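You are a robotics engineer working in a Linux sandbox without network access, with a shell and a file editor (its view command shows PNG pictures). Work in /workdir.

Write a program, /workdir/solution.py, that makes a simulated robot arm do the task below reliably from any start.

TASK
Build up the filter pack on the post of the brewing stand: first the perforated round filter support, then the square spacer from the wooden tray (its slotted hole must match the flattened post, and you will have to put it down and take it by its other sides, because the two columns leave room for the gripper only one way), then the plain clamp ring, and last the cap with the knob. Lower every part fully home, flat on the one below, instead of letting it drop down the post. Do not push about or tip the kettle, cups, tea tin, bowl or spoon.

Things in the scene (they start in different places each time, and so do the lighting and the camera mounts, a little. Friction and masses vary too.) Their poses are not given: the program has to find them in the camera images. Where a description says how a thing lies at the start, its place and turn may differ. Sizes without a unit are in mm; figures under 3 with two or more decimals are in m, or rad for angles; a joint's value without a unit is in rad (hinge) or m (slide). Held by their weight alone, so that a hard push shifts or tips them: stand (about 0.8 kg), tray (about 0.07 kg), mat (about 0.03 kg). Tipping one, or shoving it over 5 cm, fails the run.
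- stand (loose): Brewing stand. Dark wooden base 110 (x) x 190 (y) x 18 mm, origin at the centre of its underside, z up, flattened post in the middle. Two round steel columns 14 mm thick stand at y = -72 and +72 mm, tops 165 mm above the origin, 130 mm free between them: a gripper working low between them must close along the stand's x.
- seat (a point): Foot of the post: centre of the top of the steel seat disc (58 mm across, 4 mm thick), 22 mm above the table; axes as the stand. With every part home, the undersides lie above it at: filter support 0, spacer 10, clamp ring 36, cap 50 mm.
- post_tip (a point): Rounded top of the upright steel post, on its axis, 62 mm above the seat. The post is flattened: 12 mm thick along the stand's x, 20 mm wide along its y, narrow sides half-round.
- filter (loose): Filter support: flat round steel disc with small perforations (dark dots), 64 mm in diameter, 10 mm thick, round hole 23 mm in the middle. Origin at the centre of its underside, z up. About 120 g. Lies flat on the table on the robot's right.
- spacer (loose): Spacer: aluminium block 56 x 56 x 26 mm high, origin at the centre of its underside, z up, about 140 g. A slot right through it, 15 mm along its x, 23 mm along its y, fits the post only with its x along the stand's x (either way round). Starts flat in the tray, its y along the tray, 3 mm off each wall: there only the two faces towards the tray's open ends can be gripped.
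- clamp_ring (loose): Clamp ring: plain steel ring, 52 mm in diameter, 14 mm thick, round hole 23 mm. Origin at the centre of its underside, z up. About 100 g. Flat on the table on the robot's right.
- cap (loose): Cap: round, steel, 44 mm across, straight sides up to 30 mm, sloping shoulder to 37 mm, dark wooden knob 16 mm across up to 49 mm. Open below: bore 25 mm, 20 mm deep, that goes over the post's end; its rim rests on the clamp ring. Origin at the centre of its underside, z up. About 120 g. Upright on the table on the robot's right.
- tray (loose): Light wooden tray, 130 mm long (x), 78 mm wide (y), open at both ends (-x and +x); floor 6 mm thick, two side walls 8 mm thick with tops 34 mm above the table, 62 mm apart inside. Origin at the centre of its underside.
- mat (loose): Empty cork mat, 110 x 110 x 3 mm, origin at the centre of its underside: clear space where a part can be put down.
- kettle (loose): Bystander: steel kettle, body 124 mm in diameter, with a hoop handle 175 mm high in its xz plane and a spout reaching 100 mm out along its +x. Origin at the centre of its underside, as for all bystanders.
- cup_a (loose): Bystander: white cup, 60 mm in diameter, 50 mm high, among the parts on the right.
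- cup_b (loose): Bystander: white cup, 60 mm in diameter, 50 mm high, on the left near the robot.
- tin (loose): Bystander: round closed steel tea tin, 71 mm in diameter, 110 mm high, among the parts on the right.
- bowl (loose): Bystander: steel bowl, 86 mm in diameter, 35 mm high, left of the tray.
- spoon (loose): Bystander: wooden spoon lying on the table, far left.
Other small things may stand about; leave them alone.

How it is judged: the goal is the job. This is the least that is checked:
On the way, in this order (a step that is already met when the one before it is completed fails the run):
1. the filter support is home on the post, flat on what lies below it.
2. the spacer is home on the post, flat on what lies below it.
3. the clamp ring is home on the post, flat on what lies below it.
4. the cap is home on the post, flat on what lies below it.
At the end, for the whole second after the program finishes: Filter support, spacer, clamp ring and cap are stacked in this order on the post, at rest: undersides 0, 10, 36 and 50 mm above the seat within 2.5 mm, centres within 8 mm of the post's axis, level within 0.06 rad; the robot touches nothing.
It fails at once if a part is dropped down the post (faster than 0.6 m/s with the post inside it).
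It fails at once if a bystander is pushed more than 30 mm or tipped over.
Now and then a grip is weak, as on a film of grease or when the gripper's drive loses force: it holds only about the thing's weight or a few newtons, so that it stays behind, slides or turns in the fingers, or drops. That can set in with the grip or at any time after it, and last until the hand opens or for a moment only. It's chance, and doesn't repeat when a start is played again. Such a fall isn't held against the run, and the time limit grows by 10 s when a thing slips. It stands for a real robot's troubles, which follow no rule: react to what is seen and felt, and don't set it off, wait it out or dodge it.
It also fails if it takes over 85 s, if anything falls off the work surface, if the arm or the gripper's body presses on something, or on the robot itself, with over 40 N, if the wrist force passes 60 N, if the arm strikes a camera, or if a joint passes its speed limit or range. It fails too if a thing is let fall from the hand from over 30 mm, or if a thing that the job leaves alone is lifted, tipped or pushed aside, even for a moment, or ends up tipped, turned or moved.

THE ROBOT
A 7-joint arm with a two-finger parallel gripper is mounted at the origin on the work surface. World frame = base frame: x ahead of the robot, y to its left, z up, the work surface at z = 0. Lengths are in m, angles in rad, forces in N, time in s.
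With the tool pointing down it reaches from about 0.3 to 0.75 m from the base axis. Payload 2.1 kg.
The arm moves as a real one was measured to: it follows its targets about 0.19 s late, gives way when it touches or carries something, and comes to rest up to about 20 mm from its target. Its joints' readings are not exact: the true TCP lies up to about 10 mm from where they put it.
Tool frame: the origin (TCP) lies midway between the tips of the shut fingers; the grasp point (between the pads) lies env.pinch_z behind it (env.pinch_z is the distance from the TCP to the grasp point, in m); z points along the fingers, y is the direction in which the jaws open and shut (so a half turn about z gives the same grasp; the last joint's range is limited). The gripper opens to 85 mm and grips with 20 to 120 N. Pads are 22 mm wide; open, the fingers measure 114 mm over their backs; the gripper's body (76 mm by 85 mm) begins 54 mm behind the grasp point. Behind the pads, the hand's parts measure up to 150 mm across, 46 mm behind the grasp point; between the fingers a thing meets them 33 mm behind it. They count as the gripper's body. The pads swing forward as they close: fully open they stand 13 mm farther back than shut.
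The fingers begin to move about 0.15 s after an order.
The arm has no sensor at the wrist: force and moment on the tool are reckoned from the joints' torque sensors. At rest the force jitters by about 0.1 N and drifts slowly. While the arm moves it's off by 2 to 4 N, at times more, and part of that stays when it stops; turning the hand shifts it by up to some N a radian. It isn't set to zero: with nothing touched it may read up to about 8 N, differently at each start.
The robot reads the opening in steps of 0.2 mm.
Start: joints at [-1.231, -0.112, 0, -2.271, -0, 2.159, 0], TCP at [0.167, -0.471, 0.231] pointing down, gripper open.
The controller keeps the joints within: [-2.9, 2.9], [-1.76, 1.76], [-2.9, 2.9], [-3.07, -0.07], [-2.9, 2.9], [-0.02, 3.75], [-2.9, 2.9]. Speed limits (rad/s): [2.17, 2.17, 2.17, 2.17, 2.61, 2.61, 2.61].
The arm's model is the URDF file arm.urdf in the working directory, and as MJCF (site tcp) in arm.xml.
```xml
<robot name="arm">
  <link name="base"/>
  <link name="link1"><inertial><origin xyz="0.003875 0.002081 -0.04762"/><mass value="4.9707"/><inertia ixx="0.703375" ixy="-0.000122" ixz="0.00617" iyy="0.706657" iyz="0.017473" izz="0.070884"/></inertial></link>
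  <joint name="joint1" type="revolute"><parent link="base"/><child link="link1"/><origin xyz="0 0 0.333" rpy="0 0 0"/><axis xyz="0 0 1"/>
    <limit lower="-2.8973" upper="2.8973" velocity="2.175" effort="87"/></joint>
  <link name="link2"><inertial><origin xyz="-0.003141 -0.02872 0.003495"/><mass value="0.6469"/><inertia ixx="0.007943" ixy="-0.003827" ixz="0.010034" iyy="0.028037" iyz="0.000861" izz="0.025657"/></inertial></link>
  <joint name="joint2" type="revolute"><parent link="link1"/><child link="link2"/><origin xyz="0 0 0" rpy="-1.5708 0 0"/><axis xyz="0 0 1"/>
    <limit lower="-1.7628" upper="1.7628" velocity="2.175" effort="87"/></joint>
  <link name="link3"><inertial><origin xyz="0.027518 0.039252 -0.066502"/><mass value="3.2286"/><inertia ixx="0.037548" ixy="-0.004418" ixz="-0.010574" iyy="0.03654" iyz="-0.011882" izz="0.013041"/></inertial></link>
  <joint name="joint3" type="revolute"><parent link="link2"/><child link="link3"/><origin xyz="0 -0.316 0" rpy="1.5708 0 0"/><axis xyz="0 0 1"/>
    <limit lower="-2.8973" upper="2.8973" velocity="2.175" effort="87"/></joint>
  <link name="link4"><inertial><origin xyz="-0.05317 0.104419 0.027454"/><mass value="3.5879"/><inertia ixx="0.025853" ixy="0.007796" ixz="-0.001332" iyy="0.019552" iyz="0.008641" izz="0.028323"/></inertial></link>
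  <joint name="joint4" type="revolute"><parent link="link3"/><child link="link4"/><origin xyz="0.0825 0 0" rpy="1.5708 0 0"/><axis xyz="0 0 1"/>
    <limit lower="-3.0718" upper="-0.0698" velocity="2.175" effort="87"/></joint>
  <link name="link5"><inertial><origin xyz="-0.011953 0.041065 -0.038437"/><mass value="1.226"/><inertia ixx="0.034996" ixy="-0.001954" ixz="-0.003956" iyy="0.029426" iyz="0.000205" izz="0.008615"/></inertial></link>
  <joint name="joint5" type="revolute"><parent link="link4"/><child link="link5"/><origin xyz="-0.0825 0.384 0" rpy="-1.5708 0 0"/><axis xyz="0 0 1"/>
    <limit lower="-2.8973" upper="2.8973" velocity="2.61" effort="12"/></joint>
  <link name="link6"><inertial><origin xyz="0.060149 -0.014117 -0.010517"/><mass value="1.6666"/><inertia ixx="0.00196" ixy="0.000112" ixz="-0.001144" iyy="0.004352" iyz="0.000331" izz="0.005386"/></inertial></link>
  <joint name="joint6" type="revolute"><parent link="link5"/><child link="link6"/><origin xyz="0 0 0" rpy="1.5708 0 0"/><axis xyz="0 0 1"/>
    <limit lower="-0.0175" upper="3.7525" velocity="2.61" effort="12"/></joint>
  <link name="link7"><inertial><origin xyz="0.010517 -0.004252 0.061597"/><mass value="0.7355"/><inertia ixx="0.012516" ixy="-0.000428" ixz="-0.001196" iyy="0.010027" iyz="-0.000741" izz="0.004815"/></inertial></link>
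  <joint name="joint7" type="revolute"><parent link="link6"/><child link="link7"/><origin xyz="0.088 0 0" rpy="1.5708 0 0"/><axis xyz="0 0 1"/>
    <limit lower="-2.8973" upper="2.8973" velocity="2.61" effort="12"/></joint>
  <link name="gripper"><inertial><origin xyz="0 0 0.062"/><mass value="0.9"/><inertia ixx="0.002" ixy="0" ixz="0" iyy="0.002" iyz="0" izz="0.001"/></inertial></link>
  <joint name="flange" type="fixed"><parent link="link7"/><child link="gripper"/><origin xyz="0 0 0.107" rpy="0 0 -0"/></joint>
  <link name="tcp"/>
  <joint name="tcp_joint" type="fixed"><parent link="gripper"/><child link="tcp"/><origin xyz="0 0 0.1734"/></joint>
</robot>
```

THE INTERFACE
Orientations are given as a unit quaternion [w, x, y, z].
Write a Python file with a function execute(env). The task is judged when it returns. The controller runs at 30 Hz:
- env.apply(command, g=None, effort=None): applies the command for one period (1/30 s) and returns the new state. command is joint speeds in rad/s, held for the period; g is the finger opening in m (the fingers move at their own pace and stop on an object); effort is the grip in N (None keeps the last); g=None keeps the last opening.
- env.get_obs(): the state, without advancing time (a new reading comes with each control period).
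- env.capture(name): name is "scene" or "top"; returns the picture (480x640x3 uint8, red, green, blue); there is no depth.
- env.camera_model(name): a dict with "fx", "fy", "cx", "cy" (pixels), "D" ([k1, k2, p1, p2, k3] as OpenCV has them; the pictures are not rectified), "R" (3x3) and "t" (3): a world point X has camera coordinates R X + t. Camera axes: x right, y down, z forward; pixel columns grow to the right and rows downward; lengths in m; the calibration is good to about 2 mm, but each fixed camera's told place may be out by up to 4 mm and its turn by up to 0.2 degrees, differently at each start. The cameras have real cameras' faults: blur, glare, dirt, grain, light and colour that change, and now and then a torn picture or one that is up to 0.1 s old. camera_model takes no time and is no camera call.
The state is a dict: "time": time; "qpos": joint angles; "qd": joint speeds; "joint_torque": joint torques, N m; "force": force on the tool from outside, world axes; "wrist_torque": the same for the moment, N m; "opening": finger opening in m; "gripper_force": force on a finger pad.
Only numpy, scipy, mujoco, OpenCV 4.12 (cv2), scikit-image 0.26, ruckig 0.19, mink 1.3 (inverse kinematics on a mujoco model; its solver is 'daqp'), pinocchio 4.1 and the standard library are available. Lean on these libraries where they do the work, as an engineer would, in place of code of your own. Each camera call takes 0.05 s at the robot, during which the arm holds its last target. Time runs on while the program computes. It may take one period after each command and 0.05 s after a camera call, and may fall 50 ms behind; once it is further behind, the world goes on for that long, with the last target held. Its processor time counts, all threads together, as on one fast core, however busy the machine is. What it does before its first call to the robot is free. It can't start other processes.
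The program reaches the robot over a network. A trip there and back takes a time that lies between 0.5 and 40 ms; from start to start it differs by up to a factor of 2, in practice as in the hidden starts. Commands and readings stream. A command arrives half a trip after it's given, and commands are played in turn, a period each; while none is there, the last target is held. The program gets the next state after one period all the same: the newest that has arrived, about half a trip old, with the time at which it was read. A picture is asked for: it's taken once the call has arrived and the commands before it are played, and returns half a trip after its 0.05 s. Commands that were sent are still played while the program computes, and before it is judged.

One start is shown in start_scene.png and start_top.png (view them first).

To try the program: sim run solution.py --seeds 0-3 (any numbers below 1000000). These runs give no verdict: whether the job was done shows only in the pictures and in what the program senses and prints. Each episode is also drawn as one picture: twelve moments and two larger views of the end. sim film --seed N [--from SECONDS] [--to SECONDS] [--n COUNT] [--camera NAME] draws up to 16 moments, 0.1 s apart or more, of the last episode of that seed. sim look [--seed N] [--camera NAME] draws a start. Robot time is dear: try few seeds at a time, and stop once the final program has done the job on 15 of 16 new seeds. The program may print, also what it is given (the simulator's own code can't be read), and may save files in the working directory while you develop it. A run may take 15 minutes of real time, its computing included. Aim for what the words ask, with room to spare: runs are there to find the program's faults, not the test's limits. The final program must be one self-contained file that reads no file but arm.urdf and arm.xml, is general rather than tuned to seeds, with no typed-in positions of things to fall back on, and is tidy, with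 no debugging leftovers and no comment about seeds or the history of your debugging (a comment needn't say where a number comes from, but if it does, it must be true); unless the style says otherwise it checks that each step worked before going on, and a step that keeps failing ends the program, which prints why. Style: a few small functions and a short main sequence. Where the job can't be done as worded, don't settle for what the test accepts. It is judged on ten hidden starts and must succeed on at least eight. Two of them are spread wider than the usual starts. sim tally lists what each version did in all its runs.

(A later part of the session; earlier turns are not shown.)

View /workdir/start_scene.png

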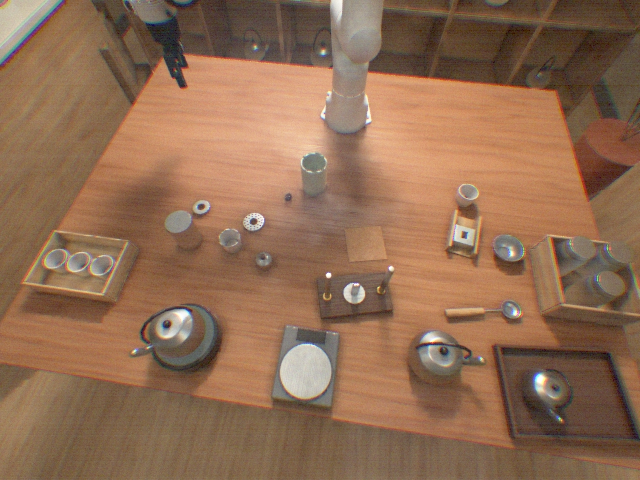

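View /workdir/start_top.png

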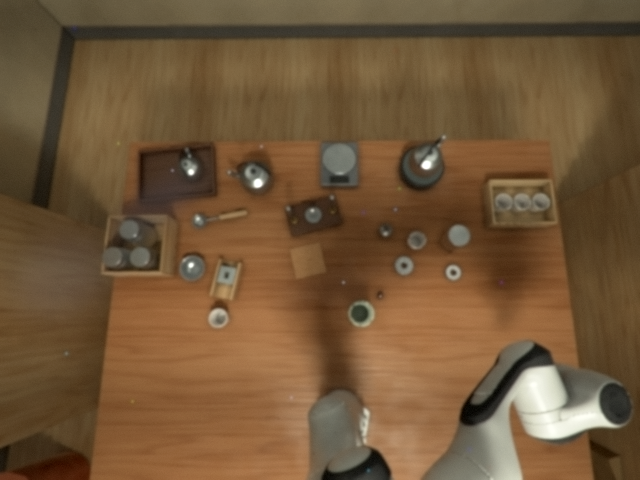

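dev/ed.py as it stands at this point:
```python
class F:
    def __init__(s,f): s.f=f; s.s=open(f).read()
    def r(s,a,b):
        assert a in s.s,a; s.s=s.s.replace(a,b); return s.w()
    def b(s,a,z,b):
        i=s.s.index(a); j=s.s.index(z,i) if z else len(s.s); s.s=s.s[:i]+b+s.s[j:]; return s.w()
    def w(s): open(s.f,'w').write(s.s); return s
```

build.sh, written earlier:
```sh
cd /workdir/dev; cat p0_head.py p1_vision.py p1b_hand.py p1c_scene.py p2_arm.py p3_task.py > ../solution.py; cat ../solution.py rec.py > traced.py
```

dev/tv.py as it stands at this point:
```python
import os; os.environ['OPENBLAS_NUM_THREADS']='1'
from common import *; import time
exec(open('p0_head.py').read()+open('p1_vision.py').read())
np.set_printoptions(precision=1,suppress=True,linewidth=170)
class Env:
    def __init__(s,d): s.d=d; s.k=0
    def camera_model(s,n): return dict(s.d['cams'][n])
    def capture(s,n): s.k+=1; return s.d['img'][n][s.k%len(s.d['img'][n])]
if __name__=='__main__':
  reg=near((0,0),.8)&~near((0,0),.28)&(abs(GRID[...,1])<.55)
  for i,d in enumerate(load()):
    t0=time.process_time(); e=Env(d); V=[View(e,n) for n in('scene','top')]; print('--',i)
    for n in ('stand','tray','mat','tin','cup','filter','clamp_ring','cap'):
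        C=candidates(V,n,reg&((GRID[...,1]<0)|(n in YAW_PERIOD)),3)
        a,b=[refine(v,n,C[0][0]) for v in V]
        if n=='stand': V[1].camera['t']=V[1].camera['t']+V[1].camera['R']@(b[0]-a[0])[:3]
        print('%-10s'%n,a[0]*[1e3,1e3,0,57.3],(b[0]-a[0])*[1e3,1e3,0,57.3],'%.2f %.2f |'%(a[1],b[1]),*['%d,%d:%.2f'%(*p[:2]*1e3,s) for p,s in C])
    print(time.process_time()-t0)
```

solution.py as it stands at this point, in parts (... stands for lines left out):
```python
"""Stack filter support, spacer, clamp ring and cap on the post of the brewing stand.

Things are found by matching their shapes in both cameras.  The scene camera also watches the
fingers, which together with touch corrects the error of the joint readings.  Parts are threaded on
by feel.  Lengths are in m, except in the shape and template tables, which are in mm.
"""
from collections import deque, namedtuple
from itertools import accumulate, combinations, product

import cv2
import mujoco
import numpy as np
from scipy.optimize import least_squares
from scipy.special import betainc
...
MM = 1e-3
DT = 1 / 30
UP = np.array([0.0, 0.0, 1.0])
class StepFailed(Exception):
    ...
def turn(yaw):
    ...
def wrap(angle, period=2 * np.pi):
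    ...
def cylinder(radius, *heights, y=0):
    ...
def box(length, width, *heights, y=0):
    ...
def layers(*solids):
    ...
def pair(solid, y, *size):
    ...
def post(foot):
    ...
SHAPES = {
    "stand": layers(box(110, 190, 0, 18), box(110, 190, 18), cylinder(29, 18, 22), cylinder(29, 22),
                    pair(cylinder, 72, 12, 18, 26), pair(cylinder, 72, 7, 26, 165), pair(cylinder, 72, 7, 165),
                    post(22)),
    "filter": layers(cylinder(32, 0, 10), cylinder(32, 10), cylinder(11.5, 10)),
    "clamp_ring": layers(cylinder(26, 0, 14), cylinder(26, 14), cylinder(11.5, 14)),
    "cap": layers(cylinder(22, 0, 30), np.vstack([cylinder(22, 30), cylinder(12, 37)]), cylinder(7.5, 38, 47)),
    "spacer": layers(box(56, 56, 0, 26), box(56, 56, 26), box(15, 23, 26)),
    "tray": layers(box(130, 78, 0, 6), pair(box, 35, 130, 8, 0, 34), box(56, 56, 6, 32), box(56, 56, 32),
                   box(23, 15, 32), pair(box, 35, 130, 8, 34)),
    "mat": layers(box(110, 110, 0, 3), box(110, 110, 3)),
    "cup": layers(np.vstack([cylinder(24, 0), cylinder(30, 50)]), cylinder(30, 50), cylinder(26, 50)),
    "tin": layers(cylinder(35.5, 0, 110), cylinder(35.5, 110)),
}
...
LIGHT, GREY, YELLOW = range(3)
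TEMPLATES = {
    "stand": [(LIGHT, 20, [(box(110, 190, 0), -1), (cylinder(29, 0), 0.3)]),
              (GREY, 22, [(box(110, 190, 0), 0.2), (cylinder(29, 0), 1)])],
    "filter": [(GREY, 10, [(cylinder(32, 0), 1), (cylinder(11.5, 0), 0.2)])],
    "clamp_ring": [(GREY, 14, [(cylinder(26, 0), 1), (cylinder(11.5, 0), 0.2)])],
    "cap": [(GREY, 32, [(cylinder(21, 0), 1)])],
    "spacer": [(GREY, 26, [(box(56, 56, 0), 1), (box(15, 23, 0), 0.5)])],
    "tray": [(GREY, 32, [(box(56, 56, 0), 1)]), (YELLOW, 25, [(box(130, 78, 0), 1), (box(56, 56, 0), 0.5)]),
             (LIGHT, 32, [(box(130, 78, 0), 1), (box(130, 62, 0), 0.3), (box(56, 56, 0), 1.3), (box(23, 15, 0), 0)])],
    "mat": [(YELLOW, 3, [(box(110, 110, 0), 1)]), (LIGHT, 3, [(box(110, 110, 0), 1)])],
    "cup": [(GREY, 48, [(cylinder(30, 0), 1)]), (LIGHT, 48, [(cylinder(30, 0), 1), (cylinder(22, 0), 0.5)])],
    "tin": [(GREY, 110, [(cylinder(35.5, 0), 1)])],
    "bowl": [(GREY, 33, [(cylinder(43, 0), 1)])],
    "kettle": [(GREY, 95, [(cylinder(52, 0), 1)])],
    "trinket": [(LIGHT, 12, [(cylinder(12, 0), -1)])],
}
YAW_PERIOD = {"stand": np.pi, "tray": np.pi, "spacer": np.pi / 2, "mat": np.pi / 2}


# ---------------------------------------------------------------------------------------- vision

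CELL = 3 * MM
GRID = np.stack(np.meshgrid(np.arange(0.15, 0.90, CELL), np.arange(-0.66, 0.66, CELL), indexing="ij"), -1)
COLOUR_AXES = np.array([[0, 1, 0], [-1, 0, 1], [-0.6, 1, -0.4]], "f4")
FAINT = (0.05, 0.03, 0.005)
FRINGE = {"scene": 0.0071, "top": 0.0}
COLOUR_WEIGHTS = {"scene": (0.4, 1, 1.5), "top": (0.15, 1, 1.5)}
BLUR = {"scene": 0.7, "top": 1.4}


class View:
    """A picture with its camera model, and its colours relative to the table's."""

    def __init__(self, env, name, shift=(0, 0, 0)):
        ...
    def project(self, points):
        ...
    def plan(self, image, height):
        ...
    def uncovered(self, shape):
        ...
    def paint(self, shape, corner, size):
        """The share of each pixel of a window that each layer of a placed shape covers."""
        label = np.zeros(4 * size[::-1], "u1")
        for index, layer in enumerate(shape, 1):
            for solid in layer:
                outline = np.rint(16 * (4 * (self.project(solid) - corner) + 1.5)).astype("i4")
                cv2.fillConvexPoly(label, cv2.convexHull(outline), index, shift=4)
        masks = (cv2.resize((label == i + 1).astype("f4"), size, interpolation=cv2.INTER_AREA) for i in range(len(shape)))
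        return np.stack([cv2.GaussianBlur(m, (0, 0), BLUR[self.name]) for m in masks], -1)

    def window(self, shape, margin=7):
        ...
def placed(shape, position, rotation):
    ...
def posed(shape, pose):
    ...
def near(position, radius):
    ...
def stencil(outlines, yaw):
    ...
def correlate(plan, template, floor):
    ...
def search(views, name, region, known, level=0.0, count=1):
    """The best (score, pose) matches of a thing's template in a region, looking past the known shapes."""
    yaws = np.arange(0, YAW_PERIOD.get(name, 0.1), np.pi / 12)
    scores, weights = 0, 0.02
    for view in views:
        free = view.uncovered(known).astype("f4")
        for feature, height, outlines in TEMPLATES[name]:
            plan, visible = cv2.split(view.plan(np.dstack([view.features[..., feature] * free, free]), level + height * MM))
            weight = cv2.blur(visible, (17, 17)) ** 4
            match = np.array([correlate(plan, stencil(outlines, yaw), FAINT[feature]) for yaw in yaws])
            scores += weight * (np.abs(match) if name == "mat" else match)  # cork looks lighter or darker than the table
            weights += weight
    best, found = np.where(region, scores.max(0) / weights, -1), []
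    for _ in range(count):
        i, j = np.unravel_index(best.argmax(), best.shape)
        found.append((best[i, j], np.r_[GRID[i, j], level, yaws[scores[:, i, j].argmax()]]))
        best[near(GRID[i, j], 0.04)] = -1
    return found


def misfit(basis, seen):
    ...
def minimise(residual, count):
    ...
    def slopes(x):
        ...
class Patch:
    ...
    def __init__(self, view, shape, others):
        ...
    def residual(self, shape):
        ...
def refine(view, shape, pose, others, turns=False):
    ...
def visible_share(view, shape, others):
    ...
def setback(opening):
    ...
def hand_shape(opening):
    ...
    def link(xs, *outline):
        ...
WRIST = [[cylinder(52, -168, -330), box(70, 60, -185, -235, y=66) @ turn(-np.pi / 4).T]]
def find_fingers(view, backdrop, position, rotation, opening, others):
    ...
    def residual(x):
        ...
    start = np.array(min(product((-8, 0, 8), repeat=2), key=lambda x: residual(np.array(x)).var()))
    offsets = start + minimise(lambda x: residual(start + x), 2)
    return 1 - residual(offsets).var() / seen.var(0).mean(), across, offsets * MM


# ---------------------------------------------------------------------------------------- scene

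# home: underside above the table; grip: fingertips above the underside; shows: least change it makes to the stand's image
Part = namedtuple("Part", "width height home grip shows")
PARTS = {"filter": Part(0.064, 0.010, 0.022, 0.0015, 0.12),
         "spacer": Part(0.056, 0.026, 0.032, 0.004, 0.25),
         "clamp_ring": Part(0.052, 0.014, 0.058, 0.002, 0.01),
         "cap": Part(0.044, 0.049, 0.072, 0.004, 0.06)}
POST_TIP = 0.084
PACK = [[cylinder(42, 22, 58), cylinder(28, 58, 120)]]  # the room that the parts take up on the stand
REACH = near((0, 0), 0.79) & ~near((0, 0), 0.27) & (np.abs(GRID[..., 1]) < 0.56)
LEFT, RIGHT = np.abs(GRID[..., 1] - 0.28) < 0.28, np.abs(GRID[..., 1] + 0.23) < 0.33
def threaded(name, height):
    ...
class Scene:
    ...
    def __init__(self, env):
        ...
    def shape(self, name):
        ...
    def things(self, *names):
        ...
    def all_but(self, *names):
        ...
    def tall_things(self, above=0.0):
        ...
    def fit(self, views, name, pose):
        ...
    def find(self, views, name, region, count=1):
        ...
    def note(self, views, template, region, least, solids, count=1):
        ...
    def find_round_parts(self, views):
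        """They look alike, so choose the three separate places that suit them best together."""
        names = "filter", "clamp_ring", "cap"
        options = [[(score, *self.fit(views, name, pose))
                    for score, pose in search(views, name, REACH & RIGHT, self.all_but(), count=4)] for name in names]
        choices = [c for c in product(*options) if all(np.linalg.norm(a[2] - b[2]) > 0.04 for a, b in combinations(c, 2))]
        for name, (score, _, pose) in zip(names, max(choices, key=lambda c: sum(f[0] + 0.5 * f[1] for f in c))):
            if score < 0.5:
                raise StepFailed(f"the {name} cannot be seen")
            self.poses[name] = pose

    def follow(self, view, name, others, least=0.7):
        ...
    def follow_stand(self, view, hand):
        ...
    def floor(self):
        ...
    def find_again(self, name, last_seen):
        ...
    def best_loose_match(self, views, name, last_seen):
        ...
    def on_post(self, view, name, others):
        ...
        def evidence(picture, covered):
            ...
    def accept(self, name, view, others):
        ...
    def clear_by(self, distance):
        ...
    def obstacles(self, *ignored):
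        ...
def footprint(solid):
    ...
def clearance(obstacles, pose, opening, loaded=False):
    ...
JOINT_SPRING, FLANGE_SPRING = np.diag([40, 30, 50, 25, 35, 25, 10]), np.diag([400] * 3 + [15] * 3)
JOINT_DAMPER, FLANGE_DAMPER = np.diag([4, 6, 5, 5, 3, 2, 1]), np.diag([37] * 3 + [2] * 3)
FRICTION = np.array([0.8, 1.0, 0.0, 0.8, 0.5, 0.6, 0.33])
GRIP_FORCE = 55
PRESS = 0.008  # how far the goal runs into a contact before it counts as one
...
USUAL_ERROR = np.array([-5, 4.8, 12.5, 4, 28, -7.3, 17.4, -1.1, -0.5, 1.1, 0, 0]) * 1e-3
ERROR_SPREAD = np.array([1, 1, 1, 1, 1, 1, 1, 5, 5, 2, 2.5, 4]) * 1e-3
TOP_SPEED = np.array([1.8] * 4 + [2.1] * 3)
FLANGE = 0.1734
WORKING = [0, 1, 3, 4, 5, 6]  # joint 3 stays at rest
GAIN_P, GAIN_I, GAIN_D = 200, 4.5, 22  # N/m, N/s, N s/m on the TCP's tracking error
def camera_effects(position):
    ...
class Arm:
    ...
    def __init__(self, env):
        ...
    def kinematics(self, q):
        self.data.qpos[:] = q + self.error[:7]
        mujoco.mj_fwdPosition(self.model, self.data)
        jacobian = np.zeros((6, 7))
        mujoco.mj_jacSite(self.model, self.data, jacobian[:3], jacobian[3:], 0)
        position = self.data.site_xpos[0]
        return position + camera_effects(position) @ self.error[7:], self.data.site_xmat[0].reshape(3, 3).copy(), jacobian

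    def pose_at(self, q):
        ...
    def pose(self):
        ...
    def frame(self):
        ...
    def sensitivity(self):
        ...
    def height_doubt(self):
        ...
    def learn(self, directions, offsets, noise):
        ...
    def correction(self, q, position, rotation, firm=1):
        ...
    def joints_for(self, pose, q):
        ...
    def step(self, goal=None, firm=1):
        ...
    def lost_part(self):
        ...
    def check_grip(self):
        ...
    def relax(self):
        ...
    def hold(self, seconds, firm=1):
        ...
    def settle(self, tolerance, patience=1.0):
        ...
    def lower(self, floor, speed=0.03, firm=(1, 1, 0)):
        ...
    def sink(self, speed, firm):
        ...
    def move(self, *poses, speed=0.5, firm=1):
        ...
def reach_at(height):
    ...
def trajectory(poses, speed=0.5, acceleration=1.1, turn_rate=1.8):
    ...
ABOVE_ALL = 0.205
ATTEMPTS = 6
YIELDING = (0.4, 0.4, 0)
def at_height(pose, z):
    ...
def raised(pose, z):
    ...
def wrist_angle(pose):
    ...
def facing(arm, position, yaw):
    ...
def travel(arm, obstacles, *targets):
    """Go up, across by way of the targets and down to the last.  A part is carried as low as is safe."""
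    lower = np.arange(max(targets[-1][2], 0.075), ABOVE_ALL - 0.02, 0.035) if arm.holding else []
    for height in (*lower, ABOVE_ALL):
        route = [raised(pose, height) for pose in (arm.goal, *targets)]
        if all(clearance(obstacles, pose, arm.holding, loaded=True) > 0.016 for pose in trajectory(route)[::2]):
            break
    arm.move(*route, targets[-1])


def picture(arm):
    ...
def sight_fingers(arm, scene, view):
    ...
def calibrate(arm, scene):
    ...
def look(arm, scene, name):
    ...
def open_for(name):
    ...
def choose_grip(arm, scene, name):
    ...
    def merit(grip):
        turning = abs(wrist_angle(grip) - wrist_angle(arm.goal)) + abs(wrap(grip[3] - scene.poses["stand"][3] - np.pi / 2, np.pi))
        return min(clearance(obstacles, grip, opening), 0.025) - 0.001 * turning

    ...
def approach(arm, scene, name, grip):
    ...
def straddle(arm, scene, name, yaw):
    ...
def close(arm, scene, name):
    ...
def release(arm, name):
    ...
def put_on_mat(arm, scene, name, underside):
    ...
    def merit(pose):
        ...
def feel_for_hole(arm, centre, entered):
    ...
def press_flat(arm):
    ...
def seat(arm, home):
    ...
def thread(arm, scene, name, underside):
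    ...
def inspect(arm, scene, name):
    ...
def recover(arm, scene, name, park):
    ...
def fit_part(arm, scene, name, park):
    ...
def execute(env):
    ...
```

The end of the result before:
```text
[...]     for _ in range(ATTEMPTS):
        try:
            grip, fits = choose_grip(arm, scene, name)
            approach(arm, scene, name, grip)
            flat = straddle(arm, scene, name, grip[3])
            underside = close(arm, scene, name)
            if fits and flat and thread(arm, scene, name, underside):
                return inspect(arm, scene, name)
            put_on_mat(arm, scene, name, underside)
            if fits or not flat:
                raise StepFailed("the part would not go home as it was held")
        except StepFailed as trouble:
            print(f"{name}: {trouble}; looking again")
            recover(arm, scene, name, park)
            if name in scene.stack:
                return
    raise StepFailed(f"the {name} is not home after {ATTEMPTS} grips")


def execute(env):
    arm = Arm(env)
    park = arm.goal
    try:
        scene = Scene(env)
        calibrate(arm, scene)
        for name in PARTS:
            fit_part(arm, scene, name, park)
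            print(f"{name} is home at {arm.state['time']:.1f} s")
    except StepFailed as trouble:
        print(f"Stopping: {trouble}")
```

```bash
cd /workdir/dev; cat > e1.py <<'EOF'
from ed import F
F('p0_head.py').r("by feel.  Lengths are in m, except in the shape and template tables, which are in mm.","by feel.  Lengths are in m, except the sizes of shapes, templates and the hand, which are in mm.")
import glob
def R(old,new):
    fs=[f for f in sorted(glob.glob('p[0-3]*_*.py')) if old in open(f).read()]
    assert len(fs)==1,(old,fs)
    F(fs[0]).r(old,new)
R('FAINT = (0.05, 0.03, 0.005)','FAINT = (0.05, 0.03, 0.005)  # contrast of each colour feature that may be mere grain')
R('FRINGE = {"scene": 0.0071, "top": 0.0}','FRINGE = {"scene": 0.0071, "top": 0.0}  # difference in scale between the colour channels')
R('BLUR = {"scene": 0.7, "top": 1.4}','BLUR = {"scene": 0.7, "top": 1.4}  # pixels')
R('''        masks = (cv2.resize((label == i + 1).astype("f4"), size, interpolation=cv2.INTER_AREA) for i in range(len(shape)))
''','''        masks = (cv2.resize((label == i + 1).astype("f4"), size, interpolation=cv2.INTER_AREA)
                 for i in range(len(shape)))
''')
R('''            plan, visible = cv2.split(view.plan(np.dstack([view.features[..., feature] * free, free]), level + height * MM))
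''','''            masked = np.dstack([view.features[..., feature] * free, free])
            plan, visible = cv2.split(view.plan(masked, level + height * MM))
''')
R("# cork looks lighter or darker than the table","# cork may look light or dark")
R('''# home: underside above the table; grip: fingertips above the underside; shows: least change it makes to the stand's image
''','''# home: underside above the table; grip: fingertips above the underside;
# shows: the least change that the part makes to the stand's image.
''')
R('''        choices = [c for c in product(*options) if all(np.linalg.norm(a[2] - b[2]) > 0.04 for a, b in combinations(c, 2))]
''','''        choices = [c for c in product(*options)
                   if all(np.linalg.norm(a[2] - b[2]) > 0.04 for a, b in combinations(c, 2))]
''')
R('''        position = self.data.site_xpos[0]
        return position + camera_effects(position) @ self.error[7:], self.data.site_xmat[0].reshape(3, 3).copy(), jacobian
''','''        position, rotation = self.data.site_xpos[0], self.data.site_xmat[0].reshape(3, 3).copy()
        return position + camera_effects(position) @ self.error[7:], rotation, jacobian
''')
R('''        turning = abs(wrist_angle(grip) - wrist_angle(arm.goal)) + abs(wrap(grip[3] - scene.poses["stand"][3] - np.pi / 2, np.pi))
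''','''        turning = abs(wrist_angle(grip) - wrist_angle(arm.goal))
        turning += abs(wrap(grip[3] - scene.poses["stand"][3] - np.pi / 2, np.pi))
''')
R('''    lower = np.arange(max(targets[-1][2], 0.075), ABOVE_ALL - 0.02, 0.035) if arm.holding else []
    for height in (*lower, ABOVE_ALL):
        route = [raised(pose, height) for pose in (arm.goal, *targets)]
        if all(clearance(obstacles, pose, arm.holding, loaded=True) > 0.016 for pose in trajectory(route)[::2]):
            break
    arm.move(*route, targets[-1])
''','''    def route(height):
        return [raised(pose, height) for pose in (arm.goal, *targets)]

    def safe(height):
        return all(clearance(obstacles, p, arm.holding, loaded=True) > 0.016 for p in trajectory(route(height))[::2])

    lower = np.arange(max(targets[-1][2], 0.075), ABOVE_ALL - 0.02, 0.035) if arm.holding else []
    arm.move(*route(next(filter(safe, lower), ABOVE_ALL)), targets[-1])
''')
EOF
python e1.py; cd ..; sh dev/build.sh; awk 'length>120' solution.py; python -m pyflakes solution.py 2>&1 | head; sim run dev/traced.py --seeds 105,108,109,110
```

```text
seed 105: ran (60.11 s, 2.16 s of it while the program computed)
  peaks (forces smoothed over 0.04 s; joint_speed as a share of its limit): {'wrist_N': 15.78, 'joint_speed': 0.69}
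  printed:
    filter is home at 16.0 s
    spacer is home at 35.3 s
    clamp_ring is home at 47.2 s
    cap is home at 58.7 s
    log 1104442 spirals 0
    dips [] post ['0.89', '1.81', '0.48', '0.17'] fingers ['0.96', '0.93', '0.93', '0.93', '0.89', '0.94'] rejected 0
seed 108: ran (60.73 s, 2.21 s of it while the program computed)
  peaks (forces smoothed over 0.04 s; joint_speed as a share of its limit): {'wrist_N': 13.98, 'joint_speed': 0.69}
  printed:
    filter is home at 16.1 s
    spacer is home at 35.6 s
    clamp_ring is home at 47.5 s
    cap is home at 59.3 s
    log 0718364 spirals 0
    dips [] post ['0.78', '1.75', '0.27', '0.29'] fingers ['0.93', '0.91', '0.94', '0.92', '0.88', '0.90'] rejected 0
seed 109: ran (59.17 s, 2.42 s of it while the program computed)
  peaks (forces smoothed over 0.04 s; joint_speed as a share of its limit): {'wrist_N': 13.4, 'joint_speed': 0.69}
  printed:
    filter is home at 17.6 s
    spacer is home at 37.4 s
    clamp_ring is home at 47.9 s
    cap is home at 57.7 s
    log 3103235 spirals 0
    dips [] post ['0.76', '1.19', '0.20', '0.45'] fingers ['0.95', '0.93', '0.94', '0.94', '0.90', '0.93'] rejected 0
seed 110: ran (59.07 s, 2.56 s of it while the program computed)
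  peaks (forces smoothed over 0.04 s; joint_speed as a share of its limit): {'wrist_N': 14.28, 'joint_speed': 0.69}
  printed:
    filter is home at 16.8 s
    spacer is home at 35.7 s
    clamp_ring is home at 46.7 s
    cap is home at 57.6 s
    log 1647236 spirals 0
    dips [] post ['0.57', '1.52', '0.26', '0.44'] fingers ['0.94', '0.95', '0.87', '0.95', '0.95', '0.96'] rejected 0
seed 105 drawn, picture: /workdir/pics/film_83_105.png
seed 108 drawn, picture: /workdir/pics/film_83_108.png
seed 109 drawn, picture: /workdir/pics/film_83_109.png
seed 110 drawn, picture: /workdir/pics/film_83_110.png
4 run
```

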